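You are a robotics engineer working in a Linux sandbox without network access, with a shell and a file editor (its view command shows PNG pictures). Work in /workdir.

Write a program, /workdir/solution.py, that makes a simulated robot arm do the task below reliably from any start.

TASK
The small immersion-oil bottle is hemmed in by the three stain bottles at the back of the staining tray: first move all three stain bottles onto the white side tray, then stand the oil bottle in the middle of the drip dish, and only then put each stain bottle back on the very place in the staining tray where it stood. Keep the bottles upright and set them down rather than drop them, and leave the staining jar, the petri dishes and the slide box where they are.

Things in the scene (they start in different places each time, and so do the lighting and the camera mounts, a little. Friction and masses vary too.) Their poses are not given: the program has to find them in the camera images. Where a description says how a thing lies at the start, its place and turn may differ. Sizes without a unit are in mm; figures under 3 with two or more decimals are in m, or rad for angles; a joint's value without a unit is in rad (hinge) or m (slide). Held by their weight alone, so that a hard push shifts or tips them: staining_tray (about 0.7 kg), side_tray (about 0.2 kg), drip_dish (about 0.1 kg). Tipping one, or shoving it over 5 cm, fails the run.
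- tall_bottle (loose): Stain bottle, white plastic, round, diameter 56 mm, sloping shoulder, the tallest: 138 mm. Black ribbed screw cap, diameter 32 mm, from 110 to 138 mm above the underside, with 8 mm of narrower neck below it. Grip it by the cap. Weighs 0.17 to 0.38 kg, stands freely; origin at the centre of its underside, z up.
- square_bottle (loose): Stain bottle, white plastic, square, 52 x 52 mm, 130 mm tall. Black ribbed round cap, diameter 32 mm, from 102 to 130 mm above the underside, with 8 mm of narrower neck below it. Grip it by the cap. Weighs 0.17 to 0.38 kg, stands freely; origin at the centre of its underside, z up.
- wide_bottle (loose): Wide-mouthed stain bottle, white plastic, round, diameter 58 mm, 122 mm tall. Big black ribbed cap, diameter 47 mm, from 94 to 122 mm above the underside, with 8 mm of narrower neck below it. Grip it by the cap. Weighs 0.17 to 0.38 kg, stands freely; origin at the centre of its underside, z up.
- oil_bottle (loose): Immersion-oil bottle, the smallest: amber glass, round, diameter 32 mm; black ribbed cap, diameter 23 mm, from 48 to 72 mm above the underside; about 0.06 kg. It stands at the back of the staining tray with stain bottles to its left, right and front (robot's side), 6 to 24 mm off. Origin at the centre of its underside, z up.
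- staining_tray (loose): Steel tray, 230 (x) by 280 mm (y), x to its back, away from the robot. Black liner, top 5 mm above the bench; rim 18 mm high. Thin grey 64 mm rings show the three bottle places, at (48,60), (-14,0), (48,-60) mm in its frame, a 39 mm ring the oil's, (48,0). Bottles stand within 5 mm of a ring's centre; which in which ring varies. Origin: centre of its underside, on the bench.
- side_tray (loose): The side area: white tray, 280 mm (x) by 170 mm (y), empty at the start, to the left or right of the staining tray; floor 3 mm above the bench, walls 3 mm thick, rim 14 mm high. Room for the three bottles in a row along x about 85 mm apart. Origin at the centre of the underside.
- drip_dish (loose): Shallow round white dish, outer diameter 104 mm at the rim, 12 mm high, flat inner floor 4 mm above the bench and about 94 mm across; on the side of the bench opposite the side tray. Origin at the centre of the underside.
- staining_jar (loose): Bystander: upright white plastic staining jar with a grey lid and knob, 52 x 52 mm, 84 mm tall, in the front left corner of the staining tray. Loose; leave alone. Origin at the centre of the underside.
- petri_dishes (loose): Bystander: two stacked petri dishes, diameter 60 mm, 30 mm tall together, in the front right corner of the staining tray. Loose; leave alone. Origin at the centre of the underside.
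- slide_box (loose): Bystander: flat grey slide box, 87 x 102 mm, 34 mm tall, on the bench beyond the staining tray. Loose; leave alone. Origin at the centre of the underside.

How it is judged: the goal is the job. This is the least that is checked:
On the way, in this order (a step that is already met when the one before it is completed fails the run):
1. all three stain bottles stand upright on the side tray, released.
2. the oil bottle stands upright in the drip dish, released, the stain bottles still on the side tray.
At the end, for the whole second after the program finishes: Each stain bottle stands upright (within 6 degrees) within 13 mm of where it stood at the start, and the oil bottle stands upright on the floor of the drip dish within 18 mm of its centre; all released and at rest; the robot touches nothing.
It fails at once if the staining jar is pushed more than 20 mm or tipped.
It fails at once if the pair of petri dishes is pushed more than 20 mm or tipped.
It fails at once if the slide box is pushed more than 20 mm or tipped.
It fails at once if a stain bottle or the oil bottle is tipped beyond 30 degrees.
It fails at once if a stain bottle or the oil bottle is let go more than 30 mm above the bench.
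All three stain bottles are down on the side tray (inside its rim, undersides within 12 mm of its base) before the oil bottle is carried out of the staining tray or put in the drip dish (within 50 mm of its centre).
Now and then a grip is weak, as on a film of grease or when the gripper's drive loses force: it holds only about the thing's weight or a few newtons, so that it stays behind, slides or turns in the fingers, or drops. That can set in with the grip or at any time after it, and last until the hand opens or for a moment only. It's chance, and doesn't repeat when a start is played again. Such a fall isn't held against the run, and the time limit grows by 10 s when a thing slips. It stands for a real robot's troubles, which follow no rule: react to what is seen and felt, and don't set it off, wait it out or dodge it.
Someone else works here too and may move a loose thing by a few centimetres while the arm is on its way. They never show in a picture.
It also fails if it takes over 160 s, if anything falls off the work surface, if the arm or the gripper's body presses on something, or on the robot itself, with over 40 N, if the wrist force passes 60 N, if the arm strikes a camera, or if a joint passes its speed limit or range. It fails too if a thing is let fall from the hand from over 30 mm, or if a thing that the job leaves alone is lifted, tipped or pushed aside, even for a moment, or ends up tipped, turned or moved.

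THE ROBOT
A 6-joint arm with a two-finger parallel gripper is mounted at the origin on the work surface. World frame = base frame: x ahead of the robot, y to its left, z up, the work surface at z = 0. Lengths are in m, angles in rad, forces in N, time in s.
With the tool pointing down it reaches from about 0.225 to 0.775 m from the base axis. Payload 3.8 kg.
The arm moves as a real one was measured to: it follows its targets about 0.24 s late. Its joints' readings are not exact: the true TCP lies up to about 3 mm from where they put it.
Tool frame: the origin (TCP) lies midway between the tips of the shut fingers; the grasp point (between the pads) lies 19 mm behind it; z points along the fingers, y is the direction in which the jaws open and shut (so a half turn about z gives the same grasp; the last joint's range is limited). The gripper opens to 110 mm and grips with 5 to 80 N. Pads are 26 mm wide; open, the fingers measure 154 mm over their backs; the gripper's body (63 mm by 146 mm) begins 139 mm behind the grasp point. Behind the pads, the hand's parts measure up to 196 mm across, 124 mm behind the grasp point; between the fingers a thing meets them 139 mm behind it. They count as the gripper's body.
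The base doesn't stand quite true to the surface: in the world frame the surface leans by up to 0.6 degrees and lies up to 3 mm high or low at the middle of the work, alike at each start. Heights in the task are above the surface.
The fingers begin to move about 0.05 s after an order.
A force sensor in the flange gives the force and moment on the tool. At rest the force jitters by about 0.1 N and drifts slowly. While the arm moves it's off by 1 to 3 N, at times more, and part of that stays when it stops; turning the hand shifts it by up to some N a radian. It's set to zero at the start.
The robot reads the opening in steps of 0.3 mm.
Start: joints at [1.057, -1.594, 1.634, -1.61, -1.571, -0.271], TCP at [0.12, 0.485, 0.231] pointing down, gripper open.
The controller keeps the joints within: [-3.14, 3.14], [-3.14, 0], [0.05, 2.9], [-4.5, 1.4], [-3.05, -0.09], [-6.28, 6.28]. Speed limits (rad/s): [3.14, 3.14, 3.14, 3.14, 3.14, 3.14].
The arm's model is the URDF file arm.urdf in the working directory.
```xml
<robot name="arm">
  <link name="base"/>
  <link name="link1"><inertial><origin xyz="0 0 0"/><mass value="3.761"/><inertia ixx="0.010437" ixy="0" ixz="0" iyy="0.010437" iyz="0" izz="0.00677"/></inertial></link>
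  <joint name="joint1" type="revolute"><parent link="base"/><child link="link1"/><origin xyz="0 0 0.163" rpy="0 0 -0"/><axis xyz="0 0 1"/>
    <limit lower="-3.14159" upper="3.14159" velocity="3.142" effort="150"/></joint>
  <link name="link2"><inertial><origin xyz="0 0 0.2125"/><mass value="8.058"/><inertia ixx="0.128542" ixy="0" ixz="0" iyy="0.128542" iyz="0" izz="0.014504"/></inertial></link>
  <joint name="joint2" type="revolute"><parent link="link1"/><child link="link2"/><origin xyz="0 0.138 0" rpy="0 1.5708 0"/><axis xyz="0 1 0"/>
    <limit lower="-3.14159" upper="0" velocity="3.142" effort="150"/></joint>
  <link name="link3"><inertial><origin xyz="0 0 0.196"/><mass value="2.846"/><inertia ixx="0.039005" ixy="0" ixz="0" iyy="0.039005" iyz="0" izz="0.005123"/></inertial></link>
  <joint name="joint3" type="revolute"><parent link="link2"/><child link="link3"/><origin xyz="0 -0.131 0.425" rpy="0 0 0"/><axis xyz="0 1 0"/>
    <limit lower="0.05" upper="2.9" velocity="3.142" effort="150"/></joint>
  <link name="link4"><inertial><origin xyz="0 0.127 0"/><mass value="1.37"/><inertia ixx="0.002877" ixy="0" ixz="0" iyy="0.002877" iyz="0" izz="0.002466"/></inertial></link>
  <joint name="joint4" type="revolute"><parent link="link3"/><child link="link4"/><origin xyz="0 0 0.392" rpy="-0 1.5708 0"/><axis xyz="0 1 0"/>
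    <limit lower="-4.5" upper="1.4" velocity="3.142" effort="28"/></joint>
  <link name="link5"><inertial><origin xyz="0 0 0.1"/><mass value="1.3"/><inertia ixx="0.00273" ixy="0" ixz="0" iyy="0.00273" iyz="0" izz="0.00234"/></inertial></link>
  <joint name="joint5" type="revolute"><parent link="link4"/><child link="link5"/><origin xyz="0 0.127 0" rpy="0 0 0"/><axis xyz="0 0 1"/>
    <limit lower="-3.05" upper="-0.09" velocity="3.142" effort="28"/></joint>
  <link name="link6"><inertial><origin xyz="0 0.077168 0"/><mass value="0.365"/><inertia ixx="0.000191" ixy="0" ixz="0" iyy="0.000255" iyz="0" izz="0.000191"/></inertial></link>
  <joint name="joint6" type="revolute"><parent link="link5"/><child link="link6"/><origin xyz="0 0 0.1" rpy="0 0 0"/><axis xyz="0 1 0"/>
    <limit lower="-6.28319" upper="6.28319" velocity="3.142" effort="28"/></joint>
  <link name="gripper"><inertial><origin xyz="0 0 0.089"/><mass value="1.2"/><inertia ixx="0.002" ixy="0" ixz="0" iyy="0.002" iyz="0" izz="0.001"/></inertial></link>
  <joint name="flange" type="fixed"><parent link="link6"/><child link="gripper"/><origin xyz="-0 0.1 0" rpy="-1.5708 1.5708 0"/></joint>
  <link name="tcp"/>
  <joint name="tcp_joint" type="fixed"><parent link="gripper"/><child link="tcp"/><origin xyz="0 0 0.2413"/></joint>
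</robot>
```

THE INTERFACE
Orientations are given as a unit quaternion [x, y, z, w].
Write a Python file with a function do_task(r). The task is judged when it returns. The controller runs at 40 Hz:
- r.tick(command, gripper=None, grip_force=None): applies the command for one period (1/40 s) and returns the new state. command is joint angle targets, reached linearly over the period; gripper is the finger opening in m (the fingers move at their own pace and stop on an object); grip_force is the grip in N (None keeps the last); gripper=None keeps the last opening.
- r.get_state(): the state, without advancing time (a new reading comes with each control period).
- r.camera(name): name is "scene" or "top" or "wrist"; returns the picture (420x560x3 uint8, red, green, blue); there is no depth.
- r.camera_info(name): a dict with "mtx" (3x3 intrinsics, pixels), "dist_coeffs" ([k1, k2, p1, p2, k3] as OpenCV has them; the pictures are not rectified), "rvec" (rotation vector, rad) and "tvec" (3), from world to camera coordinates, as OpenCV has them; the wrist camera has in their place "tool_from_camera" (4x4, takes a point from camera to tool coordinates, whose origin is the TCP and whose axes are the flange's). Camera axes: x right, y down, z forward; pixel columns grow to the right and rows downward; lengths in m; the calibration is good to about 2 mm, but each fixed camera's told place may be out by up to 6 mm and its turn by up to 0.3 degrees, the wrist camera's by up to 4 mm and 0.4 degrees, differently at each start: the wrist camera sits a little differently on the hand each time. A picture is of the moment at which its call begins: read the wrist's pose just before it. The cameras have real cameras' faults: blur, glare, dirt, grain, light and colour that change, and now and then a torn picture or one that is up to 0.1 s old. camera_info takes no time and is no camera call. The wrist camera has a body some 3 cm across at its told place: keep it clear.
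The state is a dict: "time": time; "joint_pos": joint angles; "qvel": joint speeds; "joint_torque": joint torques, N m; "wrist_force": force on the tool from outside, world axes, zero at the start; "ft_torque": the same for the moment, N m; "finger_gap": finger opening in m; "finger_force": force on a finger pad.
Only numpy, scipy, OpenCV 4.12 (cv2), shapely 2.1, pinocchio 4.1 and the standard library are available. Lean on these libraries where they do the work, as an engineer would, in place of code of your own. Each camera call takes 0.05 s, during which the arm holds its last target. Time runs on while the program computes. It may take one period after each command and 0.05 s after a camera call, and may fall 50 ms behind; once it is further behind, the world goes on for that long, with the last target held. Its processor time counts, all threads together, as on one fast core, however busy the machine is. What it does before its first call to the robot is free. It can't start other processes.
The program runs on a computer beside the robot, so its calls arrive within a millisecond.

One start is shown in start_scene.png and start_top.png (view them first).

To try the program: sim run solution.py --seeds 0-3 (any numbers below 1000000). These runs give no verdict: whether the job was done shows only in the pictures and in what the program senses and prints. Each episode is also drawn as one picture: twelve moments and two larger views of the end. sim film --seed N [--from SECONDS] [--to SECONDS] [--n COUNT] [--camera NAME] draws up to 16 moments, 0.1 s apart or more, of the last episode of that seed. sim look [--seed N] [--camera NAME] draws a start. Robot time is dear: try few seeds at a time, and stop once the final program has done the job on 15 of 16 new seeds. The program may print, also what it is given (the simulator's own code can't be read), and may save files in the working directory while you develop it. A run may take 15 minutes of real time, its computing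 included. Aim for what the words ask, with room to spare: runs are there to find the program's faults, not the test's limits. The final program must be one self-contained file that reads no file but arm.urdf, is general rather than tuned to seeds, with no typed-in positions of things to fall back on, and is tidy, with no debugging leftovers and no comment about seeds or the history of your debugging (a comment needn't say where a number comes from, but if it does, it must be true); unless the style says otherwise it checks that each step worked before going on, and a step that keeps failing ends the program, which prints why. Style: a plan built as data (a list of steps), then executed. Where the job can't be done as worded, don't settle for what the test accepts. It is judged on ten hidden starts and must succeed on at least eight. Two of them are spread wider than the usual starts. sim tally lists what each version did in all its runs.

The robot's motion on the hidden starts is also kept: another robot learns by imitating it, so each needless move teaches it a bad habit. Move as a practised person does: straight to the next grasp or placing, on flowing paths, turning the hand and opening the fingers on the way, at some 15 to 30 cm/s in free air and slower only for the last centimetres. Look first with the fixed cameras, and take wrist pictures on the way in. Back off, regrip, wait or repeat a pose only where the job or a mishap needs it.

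View /workdir/start_scene.png

View /workdir/start_top.png

```bash
cd /workdir; ls -la; sim --help; sim run --help; sim look --help; sim film --help; nproc; python3 -c "import cv2,pinocchio;print(cv2.__version__)"
```

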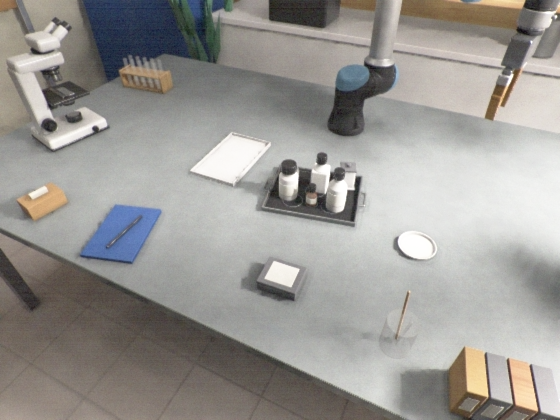

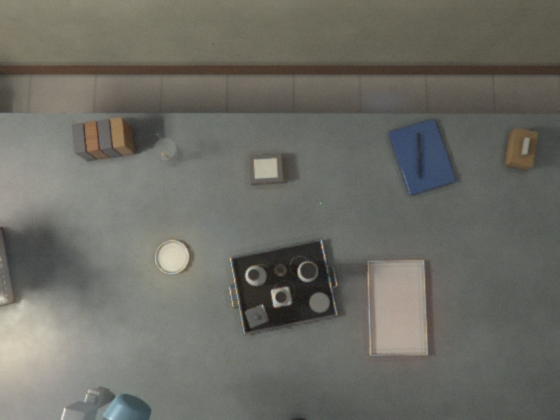

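```text
total 628
drwxr-xr-x  3 agent agent   4096 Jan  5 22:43 .
drwxr-xr-x 23 root  root    4096 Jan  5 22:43 ..
-rw-r--r--  1 agent agent   2853 Jan  1  1970 arm.urdf
drwxr-xr-x  2 agent agent   4096 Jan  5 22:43 pics
-rw-r--r--  1 agent agent 341687 Jan  1  1970 start_scene.png
-rw-r--r--  1 agent agent 280764 Jan  1  1970 start_top.png
usage: sim [-h] {run,look,film,tally} ...

positional arguments:
  {run,look,film,tally}

options:
  -h, --help            show this help message and exit
usage: sim run [-h] [--seeds SEEDS] [--film] program

positional arguments:
  program

options:
  -h, --help     show this help message and exit
  --seeds SEEDS
  --film
usage: sim look [-h] [--seed SEED] [--camera CAMERA]

options:
  -h, --help       show this help message and exit
  --seed SEED
  --camera CAMERA
usage: sim film [-h] [--seed SEED] [--from START] [--to STOP] [--n N]
                [--camera CAMERA]

options:
  -h, --help       show this help message and exit
  --seed SEED
  --from START
  --to STOP
  --n N
  --camera CAMERA
4
4.12.0
```

```bash
cd /workdir; ls -la . pics; sim tally; for s in 1 2 3; do sim look --seed $s --camera top; done; sim look --seed 1 --camera wrist; ls pics
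```

```text
.:
total 628
drwxr-xr-x  3 agent agent   4096 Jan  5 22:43 .
drwxr-xr-x 23 root  root    4096 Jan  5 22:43 ..
-rw-r--r--  1 agent agent   2853 Jan  1  1970 arm.urdf
drwxr-xr-x  2 agent agent   4096 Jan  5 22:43 pics
-rw-r--r--  1 agent agent 341687 Jan  1  1970 start_scene.png
-rw-r--r--  1 agent agent 280764 Jan  1  1970 start_top.png

pics:
total 8
drwxr-xr-x 2 agent agent 4096 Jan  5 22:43 .
drwxr-xr-x 3 agent agent 4096 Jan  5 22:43 ..
no runs yet
picture: /workdir/pics/look_1.png
picture: /workdir/pics/look_2.png
picture: /workdir/pics/look_3.png
picture: /workdir/pics/look_4.png
look_1.png
look_2.png
look_3.png
look_4.png
```

```bash
cd /workdir; mkdir -p data; cat > grab.py <<'E'
import numpy as np, pickle, time, os
def do_task(r):
    d={'state':r.get_state()}
    for n in ('top','scene','wrist'):
        d[n+'_info']=r.camera_info(n)
        d[n]=[r.camera(n) for _ in range(3 if n!='wrist' else 1)]
    k=len(os.listdir('data'))
    import hashlib
    h=hashlib.md5(np.array(d['top_info']['tvec']).tobytes()).hexdigest()[:6]
    pickle.dump(d,open(f'data/s_{h}.pkl','wb'))
    print(h)
    if k<1:
        print(d['state']); 
        for n in ('top','scene','wrist'): print(d[n+'_info'])
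E
time sim run grab.py --seeds 0-3; ls data pics
```

View /workdir/pics/look_4.png

View /workdir/pics/look_1.png

```text
seed 0: ran (1.65 s)
  peaks (forces smoothed over 0.04 s; joint_speed as a share of its limit): {'wrist_N': 0.02, 'joint_speed': 0.0}
  printed:
    7520c7
seed 1: ran (1.65 s)
  peaks (forces smoothed over 0.04 s; joint_speed as a share of its limit): {'wrist_N': 0.02, 'joint_speed': 0.0}
  printed:
    22485b
seed 2: ran (1.65 s)
  peaks (forces smoothed over 0.04 s; joint_speed as a share of its limit): {'wrist_N': 0.02, 'joint_speed': 0.0}
  printed:
    fb31b2
seed 3: ran (1.65 s)
  peaks (forces smoothed over 0.04 s; joint_speed as a share of its limit): {'wrist_N': 0.02, 'joint_speed': 0.0}
  printed:
    250730
    {'time': 0.0, 'joint_pos': array([ 1.056696, -1.594296,  1.6338  , -1.610304, -1.5708  , -0.271296]), 'qvel': array([-0.00110343,  0.00073538, -0.00037001,  0.00035685, -0.00024165,
           -0.0006191 ]), 'joint_torque': array([ 2.20537074e-01, -2.36213159e+01, -2.45575446e+01, -2.80350130e+00,
            9.69833015e-03, -1.81249125e-03]), 'wrist_force': array([0., 0., 0.]), 'ft_torque': array([-0.00924952,  0.00144873,  0.00705114]), 'finger_force': 0.0, 'finger_gap': 0.110514}
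    {'mtx': array([[529.43333333,   0.        , 294.2       ],
           [  0.        , 529.43333333, 221.98333333],
           [  0.        ,   0.        ,   1.        ]]), 'dist_coeffs': array([-0.0024,  0.    ,  0.    ,  0.    ,  0.    ]), 'rvec': array([ 2.17658658, -2.12732962,  0.12777371]), 'tvec': array([0.0090425 , 0.6232407 , 1.56173579])}
    {'mtx': array([[378.28875,   0.     , 278.3625 ],
           [  0.     , 377.825  , 211.3725 ],
           [  0.     ,   0.     ,   1.     ]]), 'dist_coeffs': array([-5.351e-02,  6.217e-02,  3.000e-05,  8.800e-04, -2.040e-02]), 'rvec': array([ 1.38567339,  2.1695692 , -0.91008239]), 'tvec': array([ 0.27152147, -0.3948764 ,  1.50617929])}
    {'mtx': array([[529.2   ,   0.    , 271.7125],
           [  0.    , 529.2   , 216.7625],
           [  0.    ,   0.    ,   1.    ]]), 'dist_coeffs': array([0.0177, 0.    , 0.    , 0.    , 0.    ]), 'tool_from_camera': array([[-3.42379761e-04,  9.73118106e-01,  2.30306393e-01,
            -7.51165864e-02],
           [-9.99999941e-01, -3.38381741e-04, -5.68561821e-05,
            -2.44797275e-02],
           [ 2.26036981e-05, -2.30306399e-01,  9.73118164e-01,
            -2.21426107e-01],
           [ 0.00000000e+00,  0.00000000e+00,  0.00000000e+00,
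             1.00000000e+00]])}
4 run
data:
s_22485b.pkl
s_250730.pkl
s_7520c7.pkl
s_fb31b2.pkl

pics:
look_1.png
look_2.png
look_3.png
look_4.png

real	0m5.155s
user	0m0.021s
sys	0m0.008s
```

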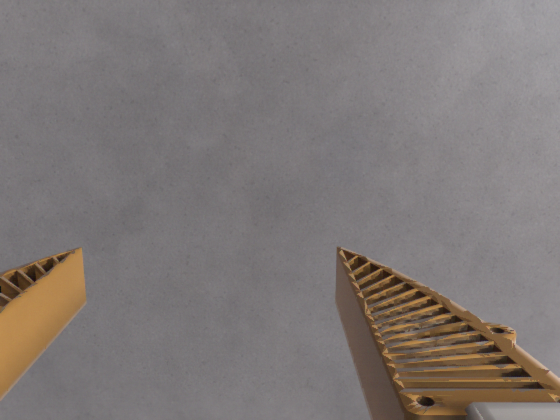

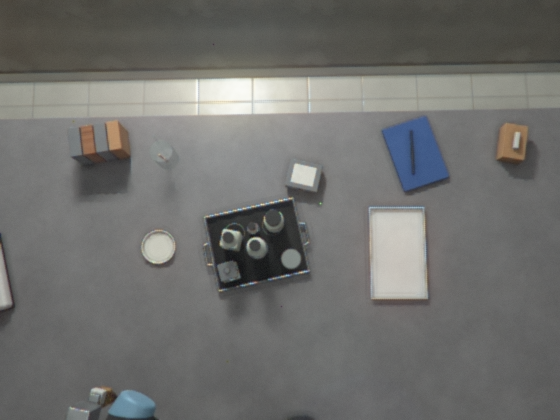

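```bash
cd /workdir; sed -i 's/if k<1:/if False:/' grab.py; sim run grab.py --seeds 4-19 > g.log; python3 - <<'E'
import re,os,pickle,cv2,numpy as np
t=open('g.log').read()
m=[(0,'7520c7'),(1,'22485b'),(2,'fb31b2'),(3,'250730')]+[(int(a),b) for a,b in re.findall(r'seed (\d+):.*?printed:\s+(\w+)',t,re.S)]
for s,h in m: os.rename(f'data/s_{h}.pkl',f'data/start{s}.pkl')
D=[pickle.load(open(f'data/start{s}.pkl','rb')) for s in range(20)]
for n in('top','scene'):
    ims=[d[n][0][100:,40:520] if n=='top' else d[n][0][60:380,60:540] for d in D]
    cv2.imwrite(f'pics/{n}s.png',np.vstack([np.hstack(ims[i:i+4]) for i in range(0,20,4)])[...,::-1])
    for d in D[:5]:
        i=d[n+'_info'];R=cv2.Rodrigues(i['rvec'])[0];print(n,-R.T@i['tvec'],i['mtx'][0])
for d in D[:4]: print(d['wrist_info']['tool_from_camera'][:3,3])
E
```

View /workdir/pics/tops.png

View /workdir/pics/scenes.png

```text
top [ 0.41384316 -0.00271053  1.60069259] [529.43333333   0.         294.2       ]
top [0.39618201 0.00779556 1.6216555 ] [529.43333333   0.         294.2       ]
top [0.4075717  0.02473386 1.62710275] [529.43333333   0.         294.2       ]
top [0.42059454 0.00793266 1.62805612] [529.43333333   0.         294.2       ]
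top [ 0.39721319 -0.00531801  1.62501061] [529.43333333   0.         294.2       ]
scene [1.31543739 0.33816446 0.79407081] [378.28875   0.      278.3625 ]
scene [1.31851431 0.31687216 0.75565036] [378.28875   0.      278.3625 ]
scene [1.33485018 0.34436614 0.78000255] [378.28875   0.      278.3625 ]
scene [1.3340648  0.32892146 0.78122282] [378.28875   0.      278.3625 ]
scene [1.33163857 0.35400538 0.7809246 ] [378.28875   0.      278.3625 ]
[-0.07511665 -0.02447701 -0.22142688]
[-0.0751166  -0.02447761 -0.2214263 ]
[-0.07511687 -0.02448496 -0.22142881]
[-0.07511659 -0.02447973 -0.22142611]
```

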